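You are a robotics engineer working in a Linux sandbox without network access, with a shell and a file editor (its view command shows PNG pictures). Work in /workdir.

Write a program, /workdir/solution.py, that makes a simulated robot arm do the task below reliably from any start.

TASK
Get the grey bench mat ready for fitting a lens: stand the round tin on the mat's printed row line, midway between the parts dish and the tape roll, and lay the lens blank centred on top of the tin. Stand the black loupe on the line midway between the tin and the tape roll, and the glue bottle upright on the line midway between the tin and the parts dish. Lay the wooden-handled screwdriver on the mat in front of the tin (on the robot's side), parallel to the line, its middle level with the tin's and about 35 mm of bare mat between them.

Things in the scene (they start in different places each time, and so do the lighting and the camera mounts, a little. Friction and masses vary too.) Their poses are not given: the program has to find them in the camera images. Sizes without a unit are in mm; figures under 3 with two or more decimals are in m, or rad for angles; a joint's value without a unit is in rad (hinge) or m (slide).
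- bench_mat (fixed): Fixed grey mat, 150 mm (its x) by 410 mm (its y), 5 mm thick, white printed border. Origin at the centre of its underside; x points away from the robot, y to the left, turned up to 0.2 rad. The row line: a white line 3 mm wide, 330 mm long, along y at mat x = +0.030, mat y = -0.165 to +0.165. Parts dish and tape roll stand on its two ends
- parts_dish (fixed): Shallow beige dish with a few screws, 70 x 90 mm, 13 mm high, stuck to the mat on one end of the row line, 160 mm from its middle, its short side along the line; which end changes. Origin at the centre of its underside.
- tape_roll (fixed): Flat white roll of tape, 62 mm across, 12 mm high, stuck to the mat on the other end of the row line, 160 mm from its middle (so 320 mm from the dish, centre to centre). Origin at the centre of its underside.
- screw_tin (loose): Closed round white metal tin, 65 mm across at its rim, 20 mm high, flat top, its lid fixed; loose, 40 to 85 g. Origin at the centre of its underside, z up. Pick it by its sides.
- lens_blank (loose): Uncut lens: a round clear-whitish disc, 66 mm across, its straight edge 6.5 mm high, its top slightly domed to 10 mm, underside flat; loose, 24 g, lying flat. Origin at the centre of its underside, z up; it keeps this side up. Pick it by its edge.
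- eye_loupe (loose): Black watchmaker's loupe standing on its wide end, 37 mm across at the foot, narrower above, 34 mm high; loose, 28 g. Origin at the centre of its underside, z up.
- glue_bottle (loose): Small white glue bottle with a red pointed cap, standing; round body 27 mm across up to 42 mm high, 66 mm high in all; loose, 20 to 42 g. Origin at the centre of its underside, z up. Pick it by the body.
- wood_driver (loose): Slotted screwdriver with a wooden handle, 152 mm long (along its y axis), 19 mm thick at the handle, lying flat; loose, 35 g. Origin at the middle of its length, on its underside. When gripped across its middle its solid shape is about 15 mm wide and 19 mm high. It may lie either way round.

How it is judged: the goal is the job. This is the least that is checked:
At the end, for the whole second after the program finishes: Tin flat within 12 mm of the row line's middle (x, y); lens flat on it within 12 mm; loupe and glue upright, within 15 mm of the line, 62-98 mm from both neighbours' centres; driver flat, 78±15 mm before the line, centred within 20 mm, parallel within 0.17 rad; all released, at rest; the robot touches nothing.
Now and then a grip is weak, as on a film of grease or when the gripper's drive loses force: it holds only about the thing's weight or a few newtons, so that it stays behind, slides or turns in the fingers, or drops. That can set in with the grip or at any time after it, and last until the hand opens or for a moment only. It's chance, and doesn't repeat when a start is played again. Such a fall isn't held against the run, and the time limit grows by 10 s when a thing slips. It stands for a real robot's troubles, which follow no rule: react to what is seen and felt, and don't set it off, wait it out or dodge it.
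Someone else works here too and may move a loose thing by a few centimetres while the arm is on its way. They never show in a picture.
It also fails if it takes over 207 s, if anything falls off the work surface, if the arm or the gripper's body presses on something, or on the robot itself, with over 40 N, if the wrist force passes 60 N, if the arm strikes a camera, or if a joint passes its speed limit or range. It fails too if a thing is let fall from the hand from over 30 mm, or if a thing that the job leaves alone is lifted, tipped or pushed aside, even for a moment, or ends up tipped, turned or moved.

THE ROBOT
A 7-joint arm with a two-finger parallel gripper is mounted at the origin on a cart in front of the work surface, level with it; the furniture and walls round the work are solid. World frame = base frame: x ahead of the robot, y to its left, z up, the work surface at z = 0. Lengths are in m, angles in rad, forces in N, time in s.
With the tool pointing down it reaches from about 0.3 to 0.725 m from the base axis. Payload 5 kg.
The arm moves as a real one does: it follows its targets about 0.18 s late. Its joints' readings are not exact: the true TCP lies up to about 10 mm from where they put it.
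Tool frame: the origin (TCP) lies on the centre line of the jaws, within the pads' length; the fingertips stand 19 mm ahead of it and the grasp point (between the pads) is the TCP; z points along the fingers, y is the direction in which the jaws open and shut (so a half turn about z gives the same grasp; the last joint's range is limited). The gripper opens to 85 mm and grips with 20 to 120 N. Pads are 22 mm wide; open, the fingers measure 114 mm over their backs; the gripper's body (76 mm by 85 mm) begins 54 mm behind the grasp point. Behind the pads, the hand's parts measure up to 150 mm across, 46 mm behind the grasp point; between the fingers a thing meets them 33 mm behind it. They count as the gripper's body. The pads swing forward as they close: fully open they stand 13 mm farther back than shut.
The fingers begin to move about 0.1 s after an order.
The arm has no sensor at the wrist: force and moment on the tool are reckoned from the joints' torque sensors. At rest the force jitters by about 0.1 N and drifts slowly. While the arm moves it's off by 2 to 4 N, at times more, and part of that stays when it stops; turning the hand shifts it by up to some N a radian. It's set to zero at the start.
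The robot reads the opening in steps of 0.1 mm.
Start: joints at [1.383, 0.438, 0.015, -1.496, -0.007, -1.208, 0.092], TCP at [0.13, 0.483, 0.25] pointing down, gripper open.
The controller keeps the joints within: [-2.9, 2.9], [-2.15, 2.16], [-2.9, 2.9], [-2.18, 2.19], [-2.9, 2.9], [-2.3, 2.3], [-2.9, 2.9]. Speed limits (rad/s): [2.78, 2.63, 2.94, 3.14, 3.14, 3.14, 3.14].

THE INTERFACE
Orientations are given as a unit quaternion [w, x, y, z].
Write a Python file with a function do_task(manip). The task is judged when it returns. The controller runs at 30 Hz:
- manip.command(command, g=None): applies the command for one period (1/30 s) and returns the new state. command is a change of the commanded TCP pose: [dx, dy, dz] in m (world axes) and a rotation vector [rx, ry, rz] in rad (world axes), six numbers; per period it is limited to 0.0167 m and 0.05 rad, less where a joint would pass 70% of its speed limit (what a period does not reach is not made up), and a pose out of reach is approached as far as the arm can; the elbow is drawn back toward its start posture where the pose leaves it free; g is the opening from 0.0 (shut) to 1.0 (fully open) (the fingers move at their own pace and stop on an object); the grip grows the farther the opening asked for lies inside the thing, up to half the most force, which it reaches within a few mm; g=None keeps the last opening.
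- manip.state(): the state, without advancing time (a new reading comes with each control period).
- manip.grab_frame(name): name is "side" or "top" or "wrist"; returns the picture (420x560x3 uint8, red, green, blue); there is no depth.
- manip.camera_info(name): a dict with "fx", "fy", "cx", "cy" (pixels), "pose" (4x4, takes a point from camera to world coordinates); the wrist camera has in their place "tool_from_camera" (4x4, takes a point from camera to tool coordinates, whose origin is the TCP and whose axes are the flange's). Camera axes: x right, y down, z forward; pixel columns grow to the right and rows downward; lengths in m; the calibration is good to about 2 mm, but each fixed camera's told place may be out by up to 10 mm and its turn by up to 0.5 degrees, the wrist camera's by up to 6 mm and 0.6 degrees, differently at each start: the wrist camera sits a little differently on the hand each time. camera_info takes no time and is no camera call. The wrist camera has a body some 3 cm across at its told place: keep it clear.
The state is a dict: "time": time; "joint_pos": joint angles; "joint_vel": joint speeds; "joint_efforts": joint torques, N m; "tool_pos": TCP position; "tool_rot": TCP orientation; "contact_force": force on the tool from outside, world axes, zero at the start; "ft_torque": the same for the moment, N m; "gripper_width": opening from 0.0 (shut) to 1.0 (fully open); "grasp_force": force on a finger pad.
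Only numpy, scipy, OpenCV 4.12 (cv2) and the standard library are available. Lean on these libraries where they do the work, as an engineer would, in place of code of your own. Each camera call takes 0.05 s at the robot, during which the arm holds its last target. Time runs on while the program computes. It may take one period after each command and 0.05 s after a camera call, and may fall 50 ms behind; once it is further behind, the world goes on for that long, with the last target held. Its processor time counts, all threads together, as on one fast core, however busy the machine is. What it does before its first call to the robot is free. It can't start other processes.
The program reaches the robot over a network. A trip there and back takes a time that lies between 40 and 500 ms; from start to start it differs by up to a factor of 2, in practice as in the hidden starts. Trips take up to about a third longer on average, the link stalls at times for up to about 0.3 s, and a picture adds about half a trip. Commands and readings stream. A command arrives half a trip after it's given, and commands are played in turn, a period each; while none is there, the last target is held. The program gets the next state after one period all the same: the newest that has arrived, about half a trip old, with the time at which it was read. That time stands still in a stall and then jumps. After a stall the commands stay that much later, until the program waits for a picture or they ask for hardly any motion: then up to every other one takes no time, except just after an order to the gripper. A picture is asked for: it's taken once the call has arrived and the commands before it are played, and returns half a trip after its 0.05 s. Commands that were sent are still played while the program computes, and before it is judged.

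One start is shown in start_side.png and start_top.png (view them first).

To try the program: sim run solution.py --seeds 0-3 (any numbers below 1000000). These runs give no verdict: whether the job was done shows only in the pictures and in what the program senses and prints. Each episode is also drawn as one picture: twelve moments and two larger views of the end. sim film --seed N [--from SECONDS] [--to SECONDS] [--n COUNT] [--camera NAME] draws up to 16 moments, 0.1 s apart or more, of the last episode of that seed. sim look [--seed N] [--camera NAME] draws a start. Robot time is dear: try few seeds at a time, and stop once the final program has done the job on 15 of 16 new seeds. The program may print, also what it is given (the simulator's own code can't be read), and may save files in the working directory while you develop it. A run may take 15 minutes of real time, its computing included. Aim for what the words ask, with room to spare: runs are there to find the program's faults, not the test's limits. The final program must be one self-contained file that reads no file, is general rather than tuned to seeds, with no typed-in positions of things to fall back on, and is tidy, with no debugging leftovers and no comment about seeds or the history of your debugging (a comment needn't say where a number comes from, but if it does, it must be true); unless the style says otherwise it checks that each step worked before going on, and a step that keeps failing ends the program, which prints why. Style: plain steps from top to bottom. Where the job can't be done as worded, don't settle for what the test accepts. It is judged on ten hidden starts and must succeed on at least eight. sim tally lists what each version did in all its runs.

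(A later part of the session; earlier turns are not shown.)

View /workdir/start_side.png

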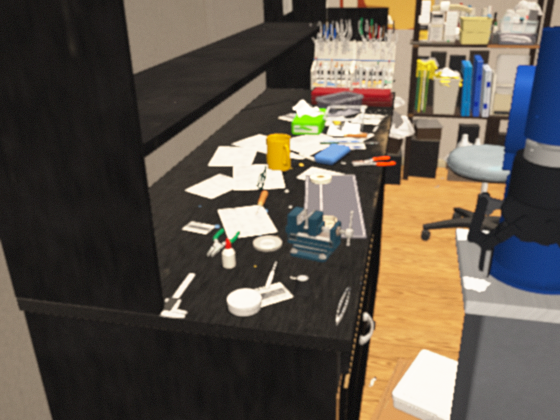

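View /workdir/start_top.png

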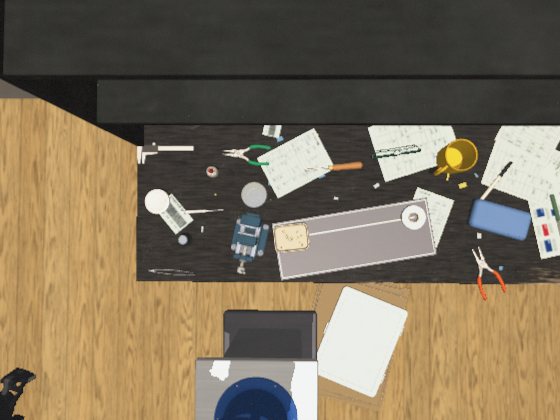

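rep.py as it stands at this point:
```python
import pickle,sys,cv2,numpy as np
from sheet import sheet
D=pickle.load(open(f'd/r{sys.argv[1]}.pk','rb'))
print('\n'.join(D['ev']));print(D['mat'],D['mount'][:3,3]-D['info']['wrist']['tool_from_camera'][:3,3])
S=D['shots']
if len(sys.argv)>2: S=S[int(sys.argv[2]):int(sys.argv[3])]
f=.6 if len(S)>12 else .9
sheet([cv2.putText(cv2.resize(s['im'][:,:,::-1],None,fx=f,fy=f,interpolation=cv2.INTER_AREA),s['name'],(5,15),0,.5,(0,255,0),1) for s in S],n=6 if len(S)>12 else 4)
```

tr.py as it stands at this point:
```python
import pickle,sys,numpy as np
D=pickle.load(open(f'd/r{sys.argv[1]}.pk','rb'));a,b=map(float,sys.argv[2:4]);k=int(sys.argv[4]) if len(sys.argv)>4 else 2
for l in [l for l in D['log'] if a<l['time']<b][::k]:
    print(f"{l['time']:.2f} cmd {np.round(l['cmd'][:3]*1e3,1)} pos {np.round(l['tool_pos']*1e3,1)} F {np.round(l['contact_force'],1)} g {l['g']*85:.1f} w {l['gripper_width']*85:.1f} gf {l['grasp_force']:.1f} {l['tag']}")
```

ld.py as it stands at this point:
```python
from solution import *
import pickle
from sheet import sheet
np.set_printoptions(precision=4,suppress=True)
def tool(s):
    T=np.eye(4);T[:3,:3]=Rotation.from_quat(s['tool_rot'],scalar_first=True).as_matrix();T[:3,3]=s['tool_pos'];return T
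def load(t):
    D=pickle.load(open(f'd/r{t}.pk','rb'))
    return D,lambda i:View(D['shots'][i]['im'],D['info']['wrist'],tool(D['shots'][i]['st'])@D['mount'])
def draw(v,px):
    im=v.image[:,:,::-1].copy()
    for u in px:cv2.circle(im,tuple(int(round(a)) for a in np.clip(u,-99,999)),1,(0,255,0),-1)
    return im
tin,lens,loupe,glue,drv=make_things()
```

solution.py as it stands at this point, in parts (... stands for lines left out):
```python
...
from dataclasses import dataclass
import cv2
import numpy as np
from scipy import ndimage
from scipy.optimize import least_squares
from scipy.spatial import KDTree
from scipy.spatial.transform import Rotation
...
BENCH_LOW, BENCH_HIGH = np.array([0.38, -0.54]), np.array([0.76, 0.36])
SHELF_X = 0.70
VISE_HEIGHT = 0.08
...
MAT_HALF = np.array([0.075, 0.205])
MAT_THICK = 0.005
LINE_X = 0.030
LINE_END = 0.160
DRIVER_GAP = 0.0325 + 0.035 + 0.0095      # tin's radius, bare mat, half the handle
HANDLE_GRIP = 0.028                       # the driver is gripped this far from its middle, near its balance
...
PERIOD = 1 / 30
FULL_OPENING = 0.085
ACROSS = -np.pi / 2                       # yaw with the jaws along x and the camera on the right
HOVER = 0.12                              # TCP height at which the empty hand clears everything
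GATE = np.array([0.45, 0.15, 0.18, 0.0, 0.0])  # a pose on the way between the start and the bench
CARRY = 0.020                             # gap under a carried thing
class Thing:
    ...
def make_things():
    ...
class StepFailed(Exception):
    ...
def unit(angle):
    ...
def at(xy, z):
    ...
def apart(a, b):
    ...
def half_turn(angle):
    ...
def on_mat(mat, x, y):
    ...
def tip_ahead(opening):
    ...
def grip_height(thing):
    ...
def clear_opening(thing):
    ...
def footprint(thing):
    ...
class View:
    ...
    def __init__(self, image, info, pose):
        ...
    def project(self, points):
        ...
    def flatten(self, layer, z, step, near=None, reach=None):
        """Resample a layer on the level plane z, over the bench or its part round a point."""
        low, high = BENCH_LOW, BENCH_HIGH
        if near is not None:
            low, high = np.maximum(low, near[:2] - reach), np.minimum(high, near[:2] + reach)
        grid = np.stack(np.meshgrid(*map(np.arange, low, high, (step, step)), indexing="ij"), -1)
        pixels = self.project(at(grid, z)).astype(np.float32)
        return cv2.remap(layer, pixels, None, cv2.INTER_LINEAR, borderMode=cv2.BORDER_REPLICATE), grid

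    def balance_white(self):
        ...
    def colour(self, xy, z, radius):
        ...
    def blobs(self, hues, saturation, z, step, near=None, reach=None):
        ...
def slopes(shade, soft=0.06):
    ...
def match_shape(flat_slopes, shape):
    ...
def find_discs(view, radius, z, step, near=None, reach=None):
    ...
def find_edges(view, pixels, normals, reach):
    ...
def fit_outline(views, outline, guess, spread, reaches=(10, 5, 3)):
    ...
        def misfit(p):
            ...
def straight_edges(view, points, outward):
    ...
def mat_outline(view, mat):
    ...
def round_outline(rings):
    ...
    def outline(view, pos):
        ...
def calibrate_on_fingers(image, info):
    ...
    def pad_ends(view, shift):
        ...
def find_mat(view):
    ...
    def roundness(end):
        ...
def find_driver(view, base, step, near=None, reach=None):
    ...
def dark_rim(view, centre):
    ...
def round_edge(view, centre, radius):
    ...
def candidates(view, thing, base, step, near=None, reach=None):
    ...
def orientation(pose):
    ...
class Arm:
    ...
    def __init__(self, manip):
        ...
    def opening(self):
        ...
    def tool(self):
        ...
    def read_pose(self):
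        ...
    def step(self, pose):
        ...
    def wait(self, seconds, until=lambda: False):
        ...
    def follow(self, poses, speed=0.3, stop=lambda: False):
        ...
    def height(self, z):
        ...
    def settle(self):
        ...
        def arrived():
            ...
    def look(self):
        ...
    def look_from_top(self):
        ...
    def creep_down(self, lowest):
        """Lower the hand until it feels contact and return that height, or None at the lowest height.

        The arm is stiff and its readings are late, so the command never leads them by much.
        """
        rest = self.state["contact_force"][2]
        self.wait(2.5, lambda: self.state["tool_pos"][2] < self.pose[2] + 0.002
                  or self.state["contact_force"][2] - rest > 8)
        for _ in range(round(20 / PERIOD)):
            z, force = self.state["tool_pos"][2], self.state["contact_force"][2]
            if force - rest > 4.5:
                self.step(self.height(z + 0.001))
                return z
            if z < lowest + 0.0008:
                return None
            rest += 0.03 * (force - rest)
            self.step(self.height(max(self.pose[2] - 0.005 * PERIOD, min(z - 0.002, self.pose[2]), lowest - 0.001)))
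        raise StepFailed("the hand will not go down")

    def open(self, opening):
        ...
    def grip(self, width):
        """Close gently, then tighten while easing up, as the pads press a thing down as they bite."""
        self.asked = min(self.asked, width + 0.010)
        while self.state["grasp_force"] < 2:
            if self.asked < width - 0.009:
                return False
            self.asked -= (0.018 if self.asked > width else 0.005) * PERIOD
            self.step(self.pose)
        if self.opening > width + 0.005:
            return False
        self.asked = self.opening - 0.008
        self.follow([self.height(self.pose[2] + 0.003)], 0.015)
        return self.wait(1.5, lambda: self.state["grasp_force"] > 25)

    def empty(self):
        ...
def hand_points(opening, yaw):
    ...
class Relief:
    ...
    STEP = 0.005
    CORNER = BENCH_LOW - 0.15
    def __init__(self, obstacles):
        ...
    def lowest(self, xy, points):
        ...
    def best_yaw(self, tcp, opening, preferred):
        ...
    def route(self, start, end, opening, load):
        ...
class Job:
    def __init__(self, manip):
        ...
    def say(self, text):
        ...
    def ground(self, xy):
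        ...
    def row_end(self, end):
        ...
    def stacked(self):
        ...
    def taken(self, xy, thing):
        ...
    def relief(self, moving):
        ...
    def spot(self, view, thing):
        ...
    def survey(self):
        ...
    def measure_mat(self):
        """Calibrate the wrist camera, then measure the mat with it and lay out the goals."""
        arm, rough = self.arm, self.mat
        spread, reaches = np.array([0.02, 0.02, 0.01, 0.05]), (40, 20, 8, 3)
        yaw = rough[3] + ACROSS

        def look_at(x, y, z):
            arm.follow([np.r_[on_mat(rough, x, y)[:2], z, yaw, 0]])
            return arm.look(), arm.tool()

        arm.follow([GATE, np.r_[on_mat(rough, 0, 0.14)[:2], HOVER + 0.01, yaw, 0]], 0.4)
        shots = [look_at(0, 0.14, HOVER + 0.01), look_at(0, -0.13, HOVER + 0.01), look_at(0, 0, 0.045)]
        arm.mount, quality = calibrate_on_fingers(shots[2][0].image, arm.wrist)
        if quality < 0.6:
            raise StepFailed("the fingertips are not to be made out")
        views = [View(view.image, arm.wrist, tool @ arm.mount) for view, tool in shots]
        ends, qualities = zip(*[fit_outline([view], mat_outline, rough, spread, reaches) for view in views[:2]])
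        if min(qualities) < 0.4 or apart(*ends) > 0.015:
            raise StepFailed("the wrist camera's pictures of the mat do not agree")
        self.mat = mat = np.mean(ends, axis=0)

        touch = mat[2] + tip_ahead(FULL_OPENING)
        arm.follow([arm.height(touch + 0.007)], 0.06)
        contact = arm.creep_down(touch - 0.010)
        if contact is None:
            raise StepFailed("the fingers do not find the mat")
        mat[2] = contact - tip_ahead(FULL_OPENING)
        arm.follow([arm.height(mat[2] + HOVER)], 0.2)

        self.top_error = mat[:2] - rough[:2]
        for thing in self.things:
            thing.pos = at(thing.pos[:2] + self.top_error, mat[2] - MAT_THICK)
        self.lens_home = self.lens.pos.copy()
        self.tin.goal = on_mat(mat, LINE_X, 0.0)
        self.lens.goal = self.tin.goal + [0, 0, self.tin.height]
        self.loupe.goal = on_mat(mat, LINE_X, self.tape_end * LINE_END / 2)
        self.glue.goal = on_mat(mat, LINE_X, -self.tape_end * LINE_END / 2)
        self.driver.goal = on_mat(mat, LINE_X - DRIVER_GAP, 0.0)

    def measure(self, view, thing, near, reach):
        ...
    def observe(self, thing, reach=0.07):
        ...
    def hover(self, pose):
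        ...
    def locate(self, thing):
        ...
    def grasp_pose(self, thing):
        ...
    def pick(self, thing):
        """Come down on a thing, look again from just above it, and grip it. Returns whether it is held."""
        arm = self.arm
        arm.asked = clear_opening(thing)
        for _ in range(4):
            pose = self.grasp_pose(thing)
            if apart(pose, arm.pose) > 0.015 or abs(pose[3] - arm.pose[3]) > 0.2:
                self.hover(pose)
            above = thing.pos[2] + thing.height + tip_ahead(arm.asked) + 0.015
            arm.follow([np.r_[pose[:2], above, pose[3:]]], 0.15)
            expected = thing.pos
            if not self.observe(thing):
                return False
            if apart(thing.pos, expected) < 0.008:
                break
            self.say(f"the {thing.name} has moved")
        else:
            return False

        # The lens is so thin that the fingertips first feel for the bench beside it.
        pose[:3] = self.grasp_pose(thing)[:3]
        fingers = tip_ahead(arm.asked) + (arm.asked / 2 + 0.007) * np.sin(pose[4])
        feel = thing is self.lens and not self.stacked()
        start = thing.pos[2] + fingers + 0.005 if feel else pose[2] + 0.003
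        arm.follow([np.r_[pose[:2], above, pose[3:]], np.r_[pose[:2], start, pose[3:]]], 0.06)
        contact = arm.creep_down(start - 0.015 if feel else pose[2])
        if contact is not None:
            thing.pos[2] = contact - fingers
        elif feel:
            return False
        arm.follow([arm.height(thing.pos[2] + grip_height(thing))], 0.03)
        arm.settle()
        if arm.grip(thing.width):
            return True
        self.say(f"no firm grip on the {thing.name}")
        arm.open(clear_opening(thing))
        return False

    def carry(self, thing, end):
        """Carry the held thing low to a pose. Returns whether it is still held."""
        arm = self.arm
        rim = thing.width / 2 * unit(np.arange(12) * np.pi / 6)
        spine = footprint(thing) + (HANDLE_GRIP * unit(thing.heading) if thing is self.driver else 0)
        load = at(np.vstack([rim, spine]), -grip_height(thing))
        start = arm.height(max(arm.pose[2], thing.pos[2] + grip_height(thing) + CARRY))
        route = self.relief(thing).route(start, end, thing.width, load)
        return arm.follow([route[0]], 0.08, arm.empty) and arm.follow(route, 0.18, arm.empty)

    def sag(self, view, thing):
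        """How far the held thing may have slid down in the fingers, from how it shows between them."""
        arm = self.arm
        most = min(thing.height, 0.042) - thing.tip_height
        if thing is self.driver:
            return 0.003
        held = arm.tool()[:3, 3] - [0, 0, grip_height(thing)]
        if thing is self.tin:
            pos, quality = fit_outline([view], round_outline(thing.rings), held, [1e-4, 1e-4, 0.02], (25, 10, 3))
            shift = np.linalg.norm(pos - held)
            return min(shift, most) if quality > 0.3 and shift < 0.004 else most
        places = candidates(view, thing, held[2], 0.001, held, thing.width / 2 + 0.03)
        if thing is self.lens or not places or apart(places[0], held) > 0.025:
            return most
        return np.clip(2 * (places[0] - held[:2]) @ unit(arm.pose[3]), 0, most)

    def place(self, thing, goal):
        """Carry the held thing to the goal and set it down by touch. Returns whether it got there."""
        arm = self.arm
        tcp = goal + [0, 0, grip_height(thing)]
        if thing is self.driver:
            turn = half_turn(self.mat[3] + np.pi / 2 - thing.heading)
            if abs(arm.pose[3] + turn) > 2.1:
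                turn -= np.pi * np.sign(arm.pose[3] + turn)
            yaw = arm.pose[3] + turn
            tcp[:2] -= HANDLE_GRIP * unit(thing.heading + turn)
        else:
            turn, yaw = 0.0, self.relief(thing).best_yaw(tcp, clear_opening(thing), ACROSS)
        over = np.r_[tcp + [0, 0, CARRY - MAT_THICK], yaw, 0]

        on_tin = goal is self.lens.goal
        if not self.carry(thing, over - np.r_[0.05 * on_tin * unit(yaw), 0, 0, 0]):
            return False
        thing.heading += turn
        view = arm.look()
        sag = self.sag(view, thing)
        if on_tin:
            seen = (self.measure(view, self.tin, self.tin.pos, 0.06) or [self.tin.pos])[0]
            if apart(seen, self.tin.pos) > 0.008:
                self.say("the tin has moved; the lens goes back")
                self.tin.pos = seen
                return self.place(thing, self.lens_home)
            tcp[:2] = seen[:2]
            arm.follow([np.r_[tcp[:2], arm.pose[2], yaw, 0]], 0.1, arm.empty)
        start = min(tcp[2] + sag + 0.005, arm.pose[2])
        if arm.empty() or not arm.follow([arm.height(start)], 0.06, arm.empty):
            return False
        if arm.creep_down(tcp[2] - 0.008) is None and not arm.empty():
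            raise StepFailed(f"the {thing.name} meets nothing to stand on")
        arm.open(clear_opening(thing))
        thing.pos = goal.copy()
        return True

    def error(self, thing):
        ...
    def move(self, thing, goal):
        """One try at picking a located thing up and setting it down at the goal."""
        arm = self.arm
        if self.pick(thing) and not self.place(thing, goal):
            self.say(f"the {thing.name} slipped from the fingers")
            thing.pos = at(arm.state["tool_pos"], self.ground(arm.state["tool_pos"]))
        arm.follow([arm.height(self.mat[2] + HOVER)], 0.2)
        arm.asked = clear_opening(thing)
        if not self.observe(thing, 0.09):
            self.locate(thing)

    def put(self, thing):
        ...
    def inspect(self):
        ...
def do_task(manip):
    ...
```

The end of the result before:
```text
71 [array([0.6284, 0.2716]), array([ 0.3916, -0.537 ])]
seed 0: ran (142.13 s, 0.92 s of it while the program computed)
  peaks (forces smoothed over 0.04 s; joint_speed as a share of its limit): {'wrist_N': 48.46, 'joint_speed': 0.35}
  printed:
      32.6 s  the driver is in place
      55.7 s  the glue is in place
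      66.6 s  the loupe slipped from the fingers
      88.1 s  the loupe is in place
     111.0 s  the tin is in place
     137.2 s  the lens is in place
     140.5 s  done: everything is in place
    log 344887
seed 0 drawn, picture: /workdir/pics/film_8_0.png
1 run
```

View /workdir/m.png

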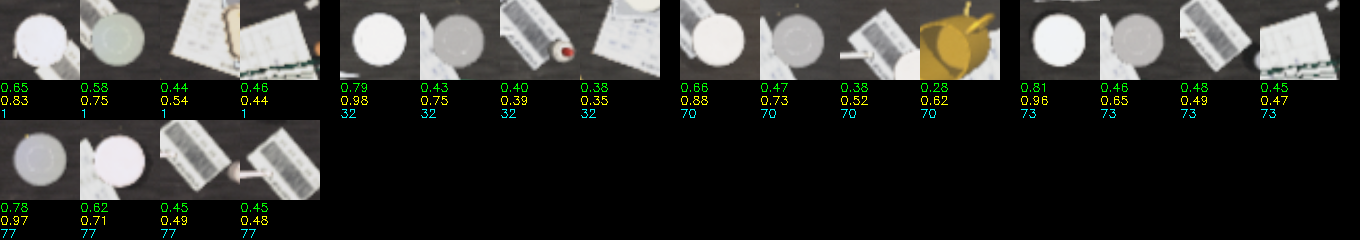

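```bash
cd /workdir; cat > pk.py <<'E'
import pickle,sys,numpy as np,itertools
for t in sys.argv[1:]:
    L=pickle.load(open(f'd/r{t}.pk','rb'))['log'];F=np.array([l['contact_force'] for l in L]);T=np.array([l['time'] for l in L])
    from scipy.ndimage import median_filter,maximum_filter1d
    d=np.linalg.norm(F-median_filter(F,(121,1)),axis=1);k=np.where((d==maximum_filter1d(d,61))&(d>12))[0]
    print(t,' '.join(f"{T[i]:.1f}s:{d[i]:.0f}N:{L[i]['tag'].split('<')[1][:5]}" for i in k))
    tt={}
    for a,b in zip(L,L[1:]): tt[b['tag']]=tt.get(b['tag'],0)+b['time']-a['time']
    if len(sys.argv)==2: print({k:round(v,1) for k,v in tt.items()})
E
python3 pk.py 344887; python3 rep.py 344887
```

View /workdir/m.png

```text
344887 13.9s:50N:measu 53.6s:17N:open 65.5s:35N:grip 75.6s:37N:grip 85.6s:29N:g 98.6s:30N:grip 120.0s:31N:pick 122.3s:37N:grip 134.7s:24N:open
{'follow<measure_mat': 5.4, 'follow<look_at': 2.8, 'wait<settle': 15.5, 'look<look_at': 1.5, 'wait<creep_down': 3.5, 'creep_down<g': 30.8, 'follow<hover': 10.1, 'look<observe': 8.4, 'follow<pick': 14.3, 'grip<g': 7.3, 'follow<grip': 3.4, 'wait<grip': 0.1, 'follow<carry': 19.5, 'look<place': 2.6, 'follow<place': 3.5, 'wait<open': 3.0, 'follow<move': 5.8, 'follow<inspect': 1.7, 'look<inspect': 0.6}
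  13.4 #3 creep_down [0.0038] -> 0.0168
  16.6 #4 measure ['', 'driver', [0.6692, -0.2132, 0.006], 0.09] -> [[0.6682, -0.209, 0.006], 1.6605]
  16.6 #4 error ['driver'] -> 26.3166
  18.6 #5 measure ['', 'driver', [0.6682, -0.209, 0.006], 0.07] -> [[0.6665, -0.2104, 0.006], 1.6556]
  21.1 #5 creep_down [0.0302] -> None
  23.6 #5 grip [0.017] -> True
  27.4 #6 sag ['', 'driver'] -> 0.003
  30.0 #6 creep_down [0.0272] -> 0.0407
  32.6 #7 measure ['', 'driver', [0.449, -0.2986, 0.011], 0.09] -> [[0.4513, -0.2989, 0.011], 1.3828]
  32.6 #7 error ['driver'] -> 0.2643
  32.6 #7 say ['the driver is in place'] -> None
  35.6 #8 measure ['', 'glue', [0.5957, 0.0113, 0.006], 0.09] -> [[0.5937, 0.0179, 0.0062], 0.0]
  35.6 #8 error ['glue'] -> 59.7971
  37.1 #9 measure ['', 'glue', [0.5937, 0.0179, 0.0062], 0.07] -> [[0.5953, 0.0181, 0.0062], 0.0]
  39.9 #9 creep_down [0.045] -> None
  41.9 #9 grip [0.027] -> True
  46.5 #10 sag ['', 'glue'] -> 0.022
  53.3 #10 creep_down [0.0417] -> 0.0512
  55.7 #11 measure ['', 'glue', [0.509, -0.392, 0.011], 0.09] -> [[0.5104, -0.3885, 0.0099], 0.0]
  55.7 #11 error ['glue'] -> 0.5358
  55.7 #11 say ['the glue is in place'] -> None
  59.0 #12 measure ['', 'loupe', [0.61, 0.133, 0.006], 0.09] -> [[0.604, 0.1392, 0.0055], 0.0]
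  59.0 #12 error ['loupe'] -> 54.2376
  60.9 #13 measure ['', 'loupe', [0.604, 0.1392, 0.0055], 0.07] -> [[0.6035, 0.1388, 0.0036], 0.0]
  63.7 #13 creep_down [0.0277] -> None
  65.6 #13 grip [0.035] -> True
  66.6 #13 say ['the loupe slipped from the fingers'] -> None
  68.5 #14 measure ['', 'loupe', [0.6043, 0.1388, 0.006], 0.09] -> [[0.6078, 0.1375, 0.0052], 0.0]
  68.5 #14 error ['loupe'] -> 54.0956
  70.8 #15 measure ['', 'loupe', [0.6078, 0.1375, 0.0052], 0.07] -> [[0.6068, 0.1378, 0.0034], 0.0]
  73.6 #15 creep_down [0.0275] -> None
  75.7 #15 grip [0.035] -> True
  80.3 #16 sag ['', 'loupe'] -> 0.003
  85.6 #16 creep_down [0.027] -> 0.0326
  88.1 #17 measure ['', 'loupe', [0.5401, -0.235, 0.011], 0.09] -> [[0.5419, -0.2338, 0.0105], 0.0]
  88.1 #17 error ['loupe'] -> 0.3101
  88.1 #17 say ['the loupe is in place'] -> None
  91.4 #18 measure ['', 'tin', [0.592, 0.265, 0.006], 0.09] -> [[0.5839, 0.2693, 0.0057], 0.0]
  91.4 #18 error ['tin'] -> 83.6923
  93.6 #19 measure ['', 'tin', [0.5839, 0.2693, 0.0057], 0.07] -> [[0.5828, 0.2685, 0.0063], 0.0]
  96.1 #19 creep_down [0.0239] -> None
  98.8 #19 grip [0.065] -> True
 104.4 #20 sag ['', 'tin'] -> 0.0025
 108.4 #20 creep_down [0.0206] -> 0.0293
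 111.0 #21 measure ['', 'tin', [0.5245, -0.3135, 0.011], 0.09] -> [[0.5267, -0.3131, 0.0108], 0.0]
 111.0 #21 error ['tin'] -> 0.3223
 111.0 #21 say ['the tin is in place'] -> None
 114.4 #22 measure ['', 'lens', [0.444, 0.187, 0.006], 0.09] -> [[0.4394, 0.1922, 0.005], 0.0]
 114.4 #22 error ['lens'] -> inf
 114.4 #22 error ['tin'] -> 0.3223
 116.5 #23 measure ['', 'lens', [0.4394, 0.1922, 0.005], 0.07] -> [[0.4373, 0.1907, 0.0032], 0.0]
 119.6 #23 creep_down [-0.001] -> 0.0105
 122.5 #23 grip [0.066] -> True
 127.8 #24 sag ['', 'lens'] -> 0.009
 127.8 #24 measure ['', 'tin', [0.5267, -0.3131, 0.0108], 0.06] -> [[0.525, -0.3133, 0.01], 0.0]
 134.7 #24 creep_down [0.0363] -> 0.0468
 137.2 #25 measure ['', 'lens', [0.5245, -0.3135, 0.031], 0.09] -> [[0.5272, -0.312, 0.0291], 0.0]
 137.2 #25 error ['lens'] -> 0.1441
 137.2 #25 say ['the lens is in place'] -> None
 140.5 #26 measure ['', 'driver', [0.4513, -0.2989, 0.011], 0.05] -> [[0.4524, -0.2952, 0.011], 1.3902]
 140.5 #26 measure ['', 'loupe', [0.5419, -0.2338, 0.0105], 0.05] -> [[0.5414, -0.2345, 0.011], 0.0]
 140.5 #26 measure ['', 'glue', [0.5104, -0.3885, 0.0099], 0.05] -> [[0.5111, -0.3864, 0.0112], 0.0]
 140.6 #26 measure ['', 'lens', [0.5272, -0.312, 0.0291], 0.05] -> [[0.5268, -0.3113, 0.0303], 0.0]
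 140.6 #26 say ['done: everything is in place'] -> None
[ 0.49510138 -0.30768254  0.01098769 -0.1952333 ] [ 0.0049834  -0.00151058  0.00356031]
```

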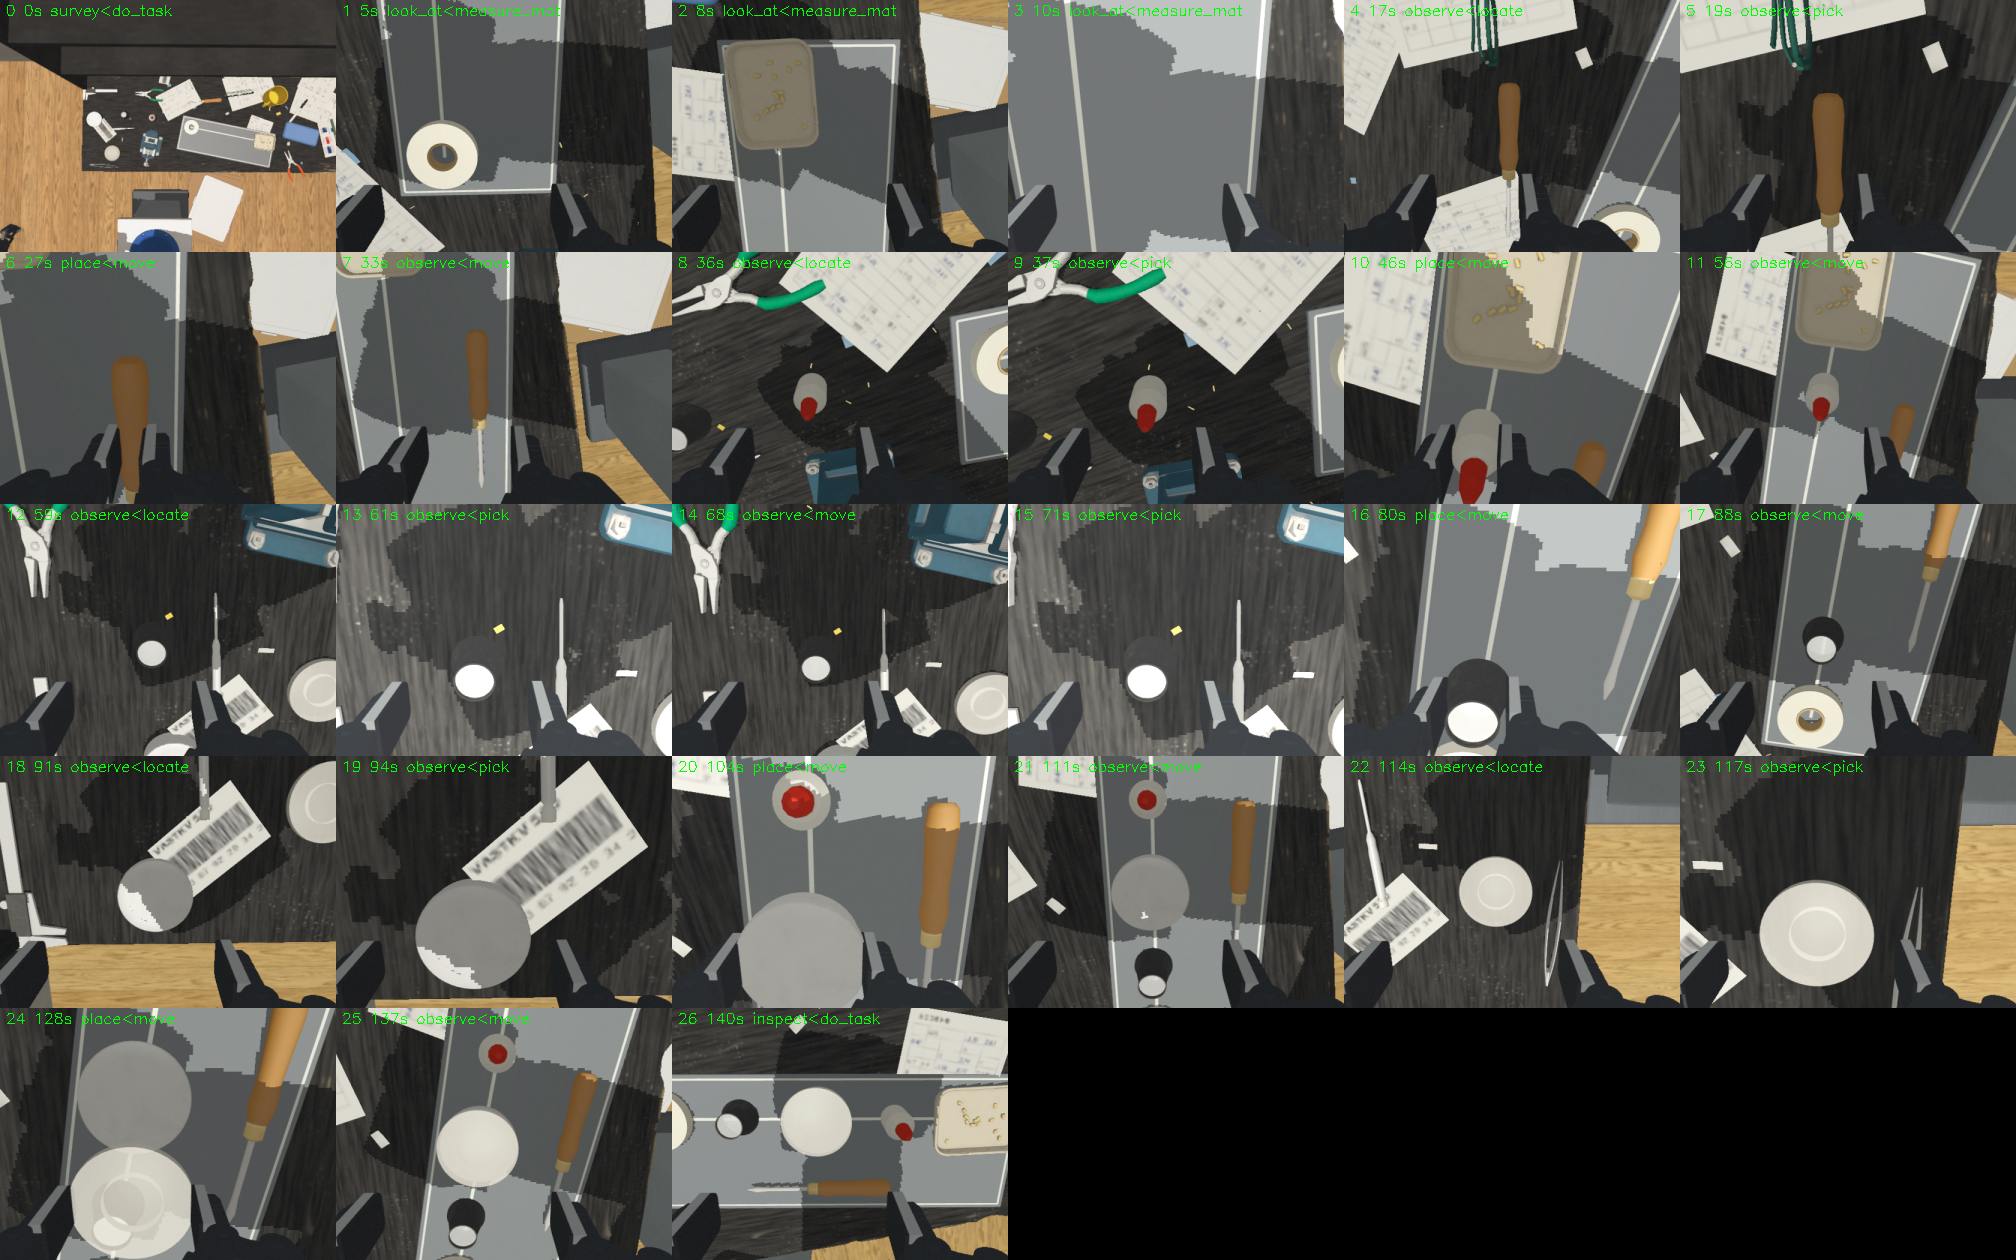

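```bash
cd /workdir; python3 tr.py 344887 13.0 14.3 2; python3 tr.py 344887 64.4 66.7 2; python3 tr.py 344887 121.3 123 2
```

```text
13.02 cmd [ 489.1 -304.7   15.4] pos [ 489.1 -304.4   17.3] F [-0.9 -7.7  0.2] g 85.0 w 85.0 gf 0.0 creep_down<g
13.07 cmd [ 489.1 -304.7   15.3] pos [ 489.2 -304.4   17.2] F [-0.8 -7.5  0.5] g 85.0 w 85.0 gf 0.0 creep_down<g
13.12 cmd [ 489.1 -304.7   15.2] pos [ 489.3 -304.4   17.1] F [-1.1 -7.5  0.6] g 85.0 w 85.0 gf 0.0 creep_down<g
13.18 cmd [ 489.1 -304.7   15.1] pos [ 489.4 -304.5   17. ] F [-1.2 -7.4  0.5] g 85.0 w 85.0 gf 0.0 creep_down<g
13.26 cmd [ 489.1 -304.7   15. ] pos [ 489.5 -304.5   16.9] F [-1.6 -7.7  0.5] g 85.0 w 85.0 gf 0.2 creep_down<g
13.34 cmd [ 489.1 -304.7   14.9] pos [ 489.5 -304.6   16.8] F [-3.5 -5.9 10.8] g 85.0 w 85.0 gf 5.3 creep_down<g
13.41 cmd [ 489.1 -304.7   17.8] pos [ 489.5 -304.6   16.7] F [-5.5 -2.6 27. ] g 85.0 w 85.0 gf 13.3 follow<measure_mat
13.47 cmd [ 489.1 -304.7   18.2] pos [ 489.5 -304.6   16.7] F [-7.1 -1.7 28.7] g 85.0 w 85.0 gf 14.1 follow<measure_mat
13.52 cmd [ 489.1 -304.7   19.9] pos [ 489.5 -304.7   16.7] F [-8.  -0.9 30. ] g 85.0 w 85.0 gf 14.8 follow<measure_mat
13.61 cmd [ 489.1 -304.7   23.4] pos [ 489.5 -304.7   16.7] F [-10.4   0.6  34. ] g 85.0 w 85.0 gf 16.8 follow<measure_mat
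13.67 cmd [ 489.1 -304.7   29.1] pos [ 489.6 -304.7   16.6] F [-11.6   1.6  36.1] g 85.0 w 85.0 gf 17.9 follow<measure_mat
13.73 cmd [ 489.1 -304.7   36.8] pos [ 489.6 -304.7   16.6] F [-12.8   2.5  38.6] g 85.0 w 85.0 gf 19.2 follow<measure_mat
13.80 cmd [ 489.1 -304.7   46.5] pos [ 489.6 -304.7   16.6] F [-14.1   3.7  41.2] g 85.0 w 85.0 gf 20.5 follow<measure_mat
13.87 cmd [ 489.1 -304.7   58.2] pos [ 489.6 -304.7   16.6] F [-16.2   4.6  44.4] g 85.0 w 85.0 gf 22.0 follow<measure_mat
13.94 cmd [ 489.1 -304.7   71.1] pos [ 489.5 -304.7   16.7] F [-11.5   0.9  33.4] g 85.0 w 85.0 gf 16.7 follow<measure_mat
14.01 cmd [ 489.1 -304.7   84.4] pos [ 489.5 -304.5   17.6] F [-1.1 -7.6 -0.4] g 85.0 w 85.0 gf 0.0 follow<measure_mat
14.08 cmd [ 489.1 -304.7   96.8] pos [ 487.8 -303.4   21.2] F [-1.7 -7.6 -1.3] g 85.0 w 85.0 gf 0.0 follow<measure_mat
14.14 cmd [ 489.1 -304.7  107.5] pos [ 486.2 -302.6   27. ] F [-1.6 -7.  -2. ] g 85.0 w 85.0 gf 0.0 follow<measure_mat
14.21 cmd [ 489.1 -304.7  116.2] pos [ 484.9 -302.1   36.9] F [-2.1 -7.  -2.3] g 85.0 w 85.0 gf 0.0 follow<measure_mat
14.26 cmd [ 489.1 -304.7  122.8] pos [ 484.7 -302.2   46.2] F [-2.5 -7.  -1.4] g 85.0 w 85.0 gf 0.0 follow<measure_mat
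64.42 cmd [603.5 138.8  27.7] pos [603.8 138.8  27.8] F [-1.1 -8.5  0.9] g 39.6 w 63.0 gf 0.0 grip<g
64.50 cmd [603.5 138.8  27.7] pos [603.8 138.8  27.8] F [-1.1 -8.2  0.7] g 38.4 w 62.4 gf 0.0 grip<g
64.56 cmd [603.5 138.8  27.7] pos [603.8 138.7  27.9] F [-1.2 -8.3  0.8] g 37.2 w 54.9 gf 0.0 grip<g
64.63 cmd [603.5 138.8  27.7] pos [603.8 138.7  27.9] F [-1.1 -8.3  0.8] g 36.0 w 43.7 gf 0.0 grip<g
64.67 cmd [603.5 138.8  27.7] pos [603.8 138.7  27.9] F [-1.2 -8.3  0.8] g 34.8 w 41.7 gf 0.0 grip<g
64.76 cmd [603.5 138.8  27.7] pos [603.6 139.   27.8] F [-0.6 -7.6  0.4] g 34.5 w 40.3 gf 0.0 grip<g
64.83 cmd [603.5 138.8  27.7] pos [603.6 139.   27.8] F [-0.7 -7.7  0.5] g 34.1 w 39.1 gf 0.0 grip<g
64.89 cmd [603.5 138.8  27.7] pos [603.5 139.1  27.8] F [-0.8 -7.7  0.4] g 33.8 w 37.9 gf 0.0 grip<g
64.95 cmd [603.5 138.8  27.7] pos [603.5 139.1  27.8] F [-0.8 -7.6  0.4] g 33.5 w 36.7 gf 0.0 grip<g
65.03 cmd [603.5 138.8  27.7] pos [603.5 139.1  27.8] F [-0.8 -7.9  0.4] g 33.1 w 35.5 gf 0.3 grip<g
65.08 cmd [603.5 138.8  27.7] pos [603.5 139.1  27.8] F [-1.1 -7.8  2.2] g 26.9 w 34.7 gf 3.4 follow<grip
65.16 cmd [603.5 138.8  27.7] pos [603.5 139.1  27.8] F [-1.4 -7.7  3.4] g 26.9 w 34.5 gf 6.0 follow<grip
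65.22 cmd [603.5 138.8  27.9] pos [603.5 139.1  27.8] F [-1.8 -7.7  5. ] g 26.9 w 34.2 gf 8.9 follow<grip
65.30 cmd [603.5 138.8  28.4] pos [603.5 139.1  27.8] F [-2.1 -7.6  6.6] g 26.9 w 33.9 gf 12.1 follow<grip
65.36 cmd [603.5 138.8  29.2] pos [603.5 139.1  27.9] F [-2.6 -7.4  8.7] g 26.9 w 33.7 gf 15.5 follow<grip
65.42 cmd [603.5 138.8  29.9] pos [603.5 139.1  27.9] F [-3.2 -7.3 10.9] g 26.9 w 33.5 gf 19.5 follow<grip
65.49 cmd [603.5 138.8  30.4] pos [603.5 139.1  28. ] F [-6.2 -5.6 35.1] g 26.9 w 31.6 gf 58.3 follow<grip
65.56 cmd [603.5 138.8  30.6] pos [603.5 139.1  28. ] F [-5.9 -5.4 31.5] g 26.9 w 31.6 gf 58.4 follow<grip
65.57 cmd [603.5 138.8  30.7] pos [603.5 139.1  28. ] F [-5.8 -5.5 31.5] g 26.9 w 31.6 gf 58.4 follow<grip
65.57 cmd [603.5 138.8  30.7] pos [603.5 139.1  28. ] F [-5.8 -5.5 31.5] g 26.9 w 31.6 gf 58.4 follow<carry
65.80 cmd [603.5 138.8  31. ] pos [603.4 139.   27.9] F [-0.6 -8.3  1.9] g 26.9 w 34.7 gf 3.2 follow<carry
65.88 cmd [603.5 138.8  32.2] pos [603.4 139.   27.9] F [-0.7 -8.3  1. ] g 26.9 w 35.1 gf 1.0 follow<carry
65.94 cmd [603.5 138.8  34.8] pos [603.3 139.2  27.8] F [-0.1 -7.8  0.4] g 26.9 w 35.1 gf 0.9 follow<carry
66.02 cmd [603.5 138.8  38.8] pos [602.4 139.   27.8] F [-0.2 -7.8  0.1] g 26.9 w 35.3 gf 0.7 follow<carry
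66.05 cmd [603.5 138.8  42.8] pos [602.2 138.9  27.8] F [-0.2 -7.8 -0.2] g 26.9 w 35.3 gf 0.7 follow<carry
66.13 cmd [603.5 138.8  45.8] pos [601.8 138.7  27.8] F [ 0.3 -7.8 -0.1] g 26.9 w 35.3 gf 0.7 follow<carry
66.21 cmd [603.5 138.8  47.2] pos [601.5 138.6  28.2] F [ 0.  -7.5  0. ] g 26.9 w 35.0 gf 0.8 follow<carry
66.25 cmd [603.5 138.8  47.7] pos [601.4 138.5  28.9] F [-0.4 -8.2 -0.1] g 26.9 w 34.7 gf 0.8 follow<carry
66.33 cmd [603.5 138.7  47.7] pos [601.3 138.3  31.7] F [-1.1 -7.   0.2] g 26.9 w 33.6 gf 0.9 follow<carry
66.39 cmd [603.7 137.9  47.7] pos [601.7 138.4  35. ] F [-1.3 -7.9 -0.5] g 26.9 w 32.4 gf 0.8 follow<carry
66.45 cmd [604.2 135.7  47.8] pos [602.5 138.6  38.9] F [-0.5 -6.6 -0.4] g 26.9 w 31.1 gf 0.9 follow<carry
66.51 cmd [605.  131.6  47.8] pos [603.4 138.7  42.9] F [-0.8 -7.9 -1.4] g 26.9 w 29.7 gf 0.9 follow<carry
66.60 cmd [606.2 125.7  47.8] pos [604.2 138.8  47.3] F [-0.9 -7.7 -0.4] g 26.9 w 28.1 gf 0.9 follow<carry
66.67 cmd [607.7 118.   47.9] pos [604.3 138.7  48.8] F [-0.3 -8.4 -0.7] g 26.9 w 27.7 gf 0.8 follow<move
121.31 cmd [437.3 190.7  18. ] pos [437.4 191.   18.5] F [-0.9 -8.6 -0.5] g 66.4 w 73.2 gf 0.0 grip<g
121.38 cmd [437.3 190.7  18. ] pos [437.4 191.   18.6] F [-1.  -8.5 -0.3] g 65.6 w 72.0 gf 0.0 grip<g
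121.43 cmd [437.3 190.7  18. ] pos [437.4 191.   18.6] F [-0.9 -8.3 -0.4] g 65.3 w 70.9 gf 0.0 grip<g
121.50 cmd [437.3 190.7  18. ] pos [437.4 191.   18.6] F [-1.  -8.2 -0.3] g 65.0 w 69.7 gf 0.0 grip<g
121.57 cmd [437.3 190.7  18. ] pos [437.4 191.   18.6] F [-0.8 -8.2 -0.3] g 64.6 w 68.5 gf 0.0 grip<g
121.62 cmd [437.3 190.7  18. ] pos [437.4 191.   18.7] F [-0.7 -7.9 -0.2] g 64.3 w 67.7 gf 0.0 grip<g
121.71 cmd [437.3 190.7  18. ] pos [437.5 191.   18.7] F [-0.8 -8.  -0.4] g 64.0 w 66.0 gf 0.0 grip<g
121.77 cmd [437.3 190.7  18. ] pos [437.5 191.   18.7] F [-0.7 -7.9 -0.2] g 63.6 w 65.6 gf 0.0 grip<g
121.83 cmd [437.3 190.7  18. ] pos [437.5 191.   18.8] F [-0.9 -7.9 -0.2] g 63.3 w 65.3 gf 0.3 grip<g
121.91 cmd [437.3 190.7  18. ] pos [437.5 191.   18.8] F [-1.8 -7.8  2.6] g 63.0 w 64.9 gf 2.2 grip<g
121.96 cmd [437.3 190.7  18. ] pos [437.6 191.   18.8] F [-2.  -7.6  4.8] g 56.9 w 64.7 gf 3.8 follow<grip
122.04 cmd [437.3 190.7  18.2] pos [437.6 191.   18.9] F [-3.7 -7.6 10.4] g 56.9 w 64.4 gf 8.9 follow<grip
122.09 cmd [437.3 190.7  18.5] pos [437.6 191.   18.9] F [-2.2 -7.1 11. ] g 56.9 w 64.3 gf 11.1 follow<grip
122.18 cmd [437.3 190.7  19.2] pos [437.6 191.   19. ] F [-3.1 -7.5 12.7] g 56.9 w 63.8 gf 17.6 follow<grip
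122.24 cmd [437.3 190.7  19.9] pos [437.6 191.   19.1] F [-3.7 -7.3 16.2] g 56.9 w 63.6 gf 22.0 follow<grip
122.29 cmd [437.3 190.7  20.5] pos [437.6 191.   19.1] F [-4.  -7.1 17.7] g 56.9 w 63.5 gf 24.7 follow<grip
122.37 cmd [437.3 190.7  20.9] pos [437.7 191.   19.5] F [-8.5 -7.1 33. ] g 56.9 w 62.1 gf 56.9 follow<grip
122.41 cmd [437.3 190.7  21. ] pos [437.7 191.   19.6] F [-7.6 -7.3 28.7] g 56.9 w 62.0 gf 57.9 follow<grip
122.49 cmd [437.3 190.7  21. ] pos [437.7 191.   19.6] F [-7.4 -8.2 23.8] g 56.9 w 61.9 gf 59.1 wait<grip
122.61 cmd [437.3 190.7  21.1] pos [437.9 191.1  19.9] F [-1.3 -8.6 -0.3] g 56.9 w 61.5 gf 64.8 follow<carry
122.68 cmd [437.3 190.7  21.8] pos [437.5 190.9  20.3] F [-0.4 -8.4 -1.2] g 56.9 w 61.4 gf 65.0 follow<carry
122.76 cmd [437.3 190.7  23.7] pos [437.3 190.9  20.7] F [-0.9 -7.9 -1.2] g 56.9 w 61.4 gf 65.0 follow<carry
122.79 cmd [437.3 190.7  27.1] pos [437.3 191.   20.9] F [-0.9 -8.  -1.6] g 56.9 w 61.4 gf 65.0 follow<carry
122.89 cmd [437.3 190.7  31.2] pos [437.4 191.2  21.3] F [-1.1 -7.5 -1.8] g 56.9 w 61.4 gf 65.0 follow<carry
122.94 cmd [437.3 190.7  34.9] pos [437.2 191.3  21.4] F [-1.  -7.3 -1.8] g 56.9 w 61.4 gf 65.0 follow<carry
```

```bash
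cd /workdir; cat > t8.py <<'E'
from ld import *
D,V=load('344887');out=[]
for i,th in ((10,glue),(16,loupe),(20,tin),(24,lens)):
    v=V(i);T=tool(D['shots'][i]['st']);h=T[:3,3]-[0,0,grip_height(th)]
    print(th.name,[(c-h[:2]).round(4) for c in candidates(v,th,h[2],.001,h,th.width/2+.03)[:3]])
    ol=round_outline(th.rings);p,q=fit_outline([v],ol,h,[1e-4,1e-4,.02],(25,10,3));print(p-h,q);out.append(draw(v,ol(v,p)[0]))
sheet(out)
E
python3 t8.py
```

View /workdir/m.png

```text
glue []
[ 0.0003  0.003  -0.0017] 0.5666666666666667
loupe [array([-0.0005, -0.0015]), array([-0.0395, -0.0095]), array([ 0.0135, -0.0345])]
[-0.      0.0016 -0.003 ] 0.8
tin [array([ 0.0015, -0.0045]), array([-0.0125, -0.0395]), array([0.0135, 0.0355])]
[ 0.0004  0.     -0.0024] 0.5306122448979592
lens [array([ 0.   , -0.002]), array([-0.002, -0.038]), array([0.01 , 0.038])]
[ 0.0006  0.0031 -0.0062] 0.6
```

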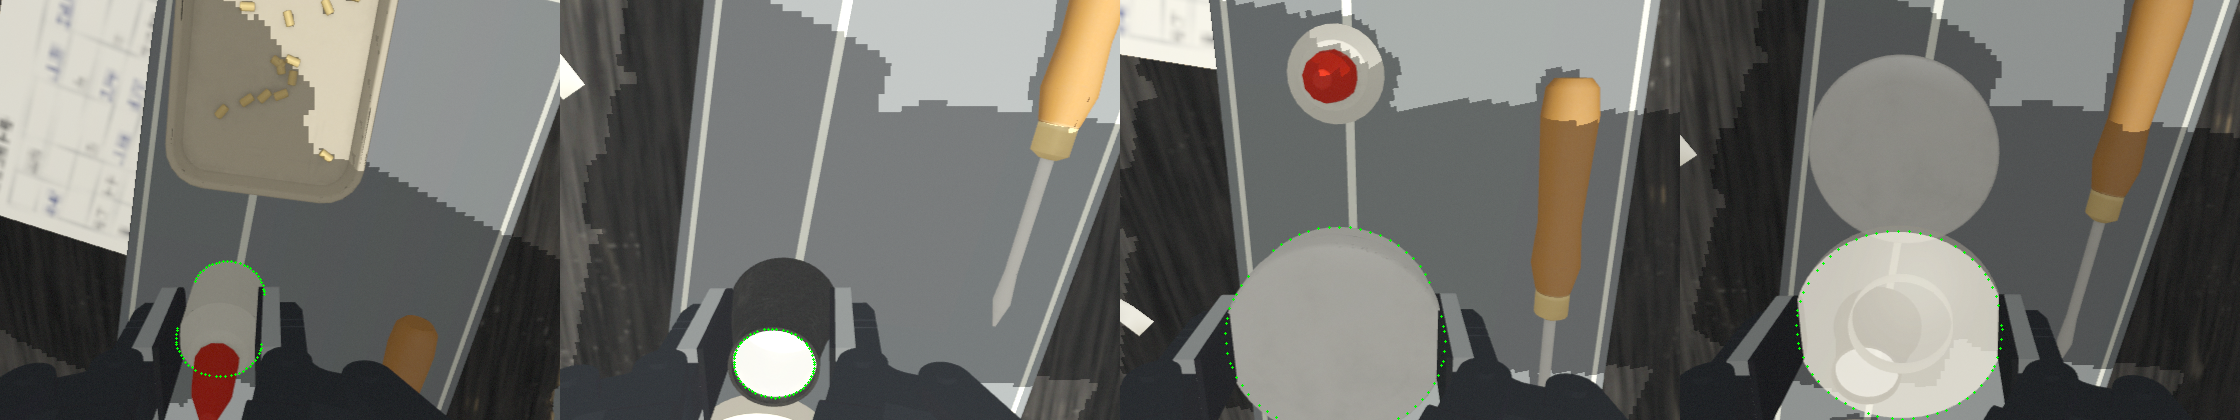

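```bash
cd /workdir; python3 - <<'E'
exec(open('ed.py').read())
rep("z - 0.002, self.pose[2]","z - 0.0016, self.pose[2]")
rep('''        return cv2.remap(layer, pixels, None, cv2.INTER_LINEAR, borderMode=cv2.BORDER_REPLICATE), grid''',
'''        border = cv2.BORDER_CONSTANT if layer is self.image else cv2.BORDER_REPLICATE
        return cv2.remap(layer, pixels, None, cv2.INTER_LINEAR, borderMode=border), grid''')
rep('''        self.asked = self.opening - 0.008
        self.follow([self.height(self.pose[2] + 0.003)], 0.015)
''','''        tight = self.opening - 0.008
        self.follow([self.height(self.pose[2] + 0.004)], 0.03)
        self.asked = tight
''')
rep("Close gently, then tighten while easing up, as","Close gently and ease up before tightening, as")
rep('self.state["grasp_force"] > 25)','self.state["grasp_force"] > 40)')
rep("touch + 0.007","touch + 0.006")
rep("fingers + 0.005 if feel else pose[2] + 0.003","fingers + 0.0045 if feel else pose[2] + 0.001")
rep('''        start = arm.height(max(arm.pose[2], thing.pos[2] + grip_height(thing) + CARRY))
        route = self.relief(thing).route(start, end, thing.width, load)
''','''        route = self.relief(thing).route(arm.pose, end, thing.width, load)
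''')
between("    def sag(","    def place(",'''    def sag(self, view, thing):
        """How far the held thing has slid down, from how it shows between the fingers; nan if unclear."""
        if thing in (self.driver, self.lens):
            return 0.004
        held = self.arm.tool()[:3, 3] - [0, 0, grip_height(thing)]
        to_camera = unit(self.arm.pose[3])
        if thing is self.tin:
            pos, quality = fit_outline([view], round_outline(thing.rings), held, [1e-4, 1e-4, 0.02], (25, 10, 3))
            return max(held[2] - pos[2] + 3 * (pos - held)[:2] @ to_camera, 0) if quality > 0.3 else np.nan
        places = candidates(view, thing, held[2], 0.001, held, thing.width / 2 + 0.03)
        if not places or apart(places[0], held) > 0.025:
            return np.nan
        return max(2 * (places[0] - held[:2]) @ to_camera, 0)

    def lift(self, thing):
        """Lift the gripped thing a little. If it does not come along firmly, let it down again."""
        arm = self.arm
        level = thing.pos[2] + grip_height(thing)
        arm.follow([arm.height(level + CARRY)], 0.08)
        sag = self.sag(arm.look(), thing)
        if arm.state["grasp_force"] > 20 and not sag > 0.010:
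            return True
        if not arm.empty():
            arm.follow([arm.height(level + min(CARRY, sag + 0.005))], 0.05)
            arm.settle()
        return False

''')
rep('''        sag = self.sag(view, thing)
        if on_tin''','''        sag = np.fmin(self.sag(view, thing), min(thing.height, 0.042) - thing.tip_height)
        if on_tin''')
rep('''        if arm.creep_down(tcp[2] - 0.008) is None and not arm.empty():
            raise StepFailed(f"the {thing.name} meets nothing to stand on")
        arm.open(clear_opening(thing))
''','''        arm.creep_down(tcp[2] - 0.006)
''')
rep('''        self.say(f"no firm grip on the {thing.name}")
        arm.open(clear_opening(thing))
''','''        self.say(f"no firm grip on the {thing.name}")
''')
rep("if self.pick(thing) and not self.place(thing, goal):","if self.pick(thing) and not (self.lift(thing) and self.place(thing, goal)):")
rep('''        arm.follow([arm.height(self.mat[2] + HOVER)], 0.2)
        arm.asked = clear_opening(thing)
''','''        arm.open(clear_opening(thing))
        arm.follow([arm.height(self.mat[2] + HOVER)], 0.2)
''')
save()
E
sim run dev.py --seeds 1-4
```

```text
seed 1: ran (169.27 s, 0.92 s of it while the program computed)
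  peaks (forces smoothed over 0.04 s; joint_speed as a share of its limit): {'wrist_N': 36.78, 'joint_speed': 0.36}
  printed:
      41.7 s  the driver is in place
      68.3 s  the loupe is in place
      94.8 s  the glue is in place
     119.2 s  the tin is in place
     149.0 s  the lens is in place
     156.4 s  the driver is in place
     163.8 s  the driver is in place
     167.6 s  stopped: not in place: driver
    log 174011
seed 2: ran (159.44 s, 1.07 s of it while the program computed)
  peaks (forces smoothed over 0.04 s; joint_speed as a share of its limit): {'wrist_N': 38.74, 'joint_speed': 0.32}; upsets: ['screw_tin was moved 19 mm at 41.0 s']
  printed:
      39.0 s  the driver is in place
      63.8 s  the loupe is in place
      88.1 s  the tin is in place
     116.5 s  the lens is in place
     142.6 s  the glue is in place
     148.9 s  the glue is in place
     155.1 s  the glue is in place
     157.8 s  stopped: not in place: glue
    log 952503
seed 3: ran (152.77 s, 1.05 s of it while the program computed)
  peaks (forces smoothed over 0.04 s; joint_speed as a share of its limit): {'wrist_N': 41.74, 'joint_speed': 0.38}; upsets: ['screw_tin was moved 25 mm at 2.4 s']
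  printed:
      36.0 s  the driver is in place
      58.1 s  the tin is in place
      83.2 s  the lens is in place
     108.6 s  the glue is in place
     134.5 s  the loupe is in place
     141.0 s  the driver is in place
     147.4 s  the driver is in place
     151.1 s  stopped: not in place: driver
    log 737374
seed 4: ran (171.44 s, 0.76 s of it while the program computed)
  peaks (forces smoothed over 0.04 s; joint_speed as a share of its limit): {'wrist_N': 57.46, 'joint_speed': 0.32}
  printed:
      44.1 s  the driver is in place
      69.2 s  the loupe is in place
      95.5 s  the tin is in place
     131.3 s  the lens is in place
     158.9 s  searching the bench for the glue
     169.7 s  stopped: the glue is not to be found standing the right way up
    log 184368
seed 1 drawn, picture: /workdir/pics/film_12_1.png
seed 2 drawn, picture: /workdir/pics/film_12_2.png
seed 3 drawn, picture: /workdir/pics/film_12_3.png
seed 4 drawn, picture: /workdir/pics/film_12_4.png
4 run
```

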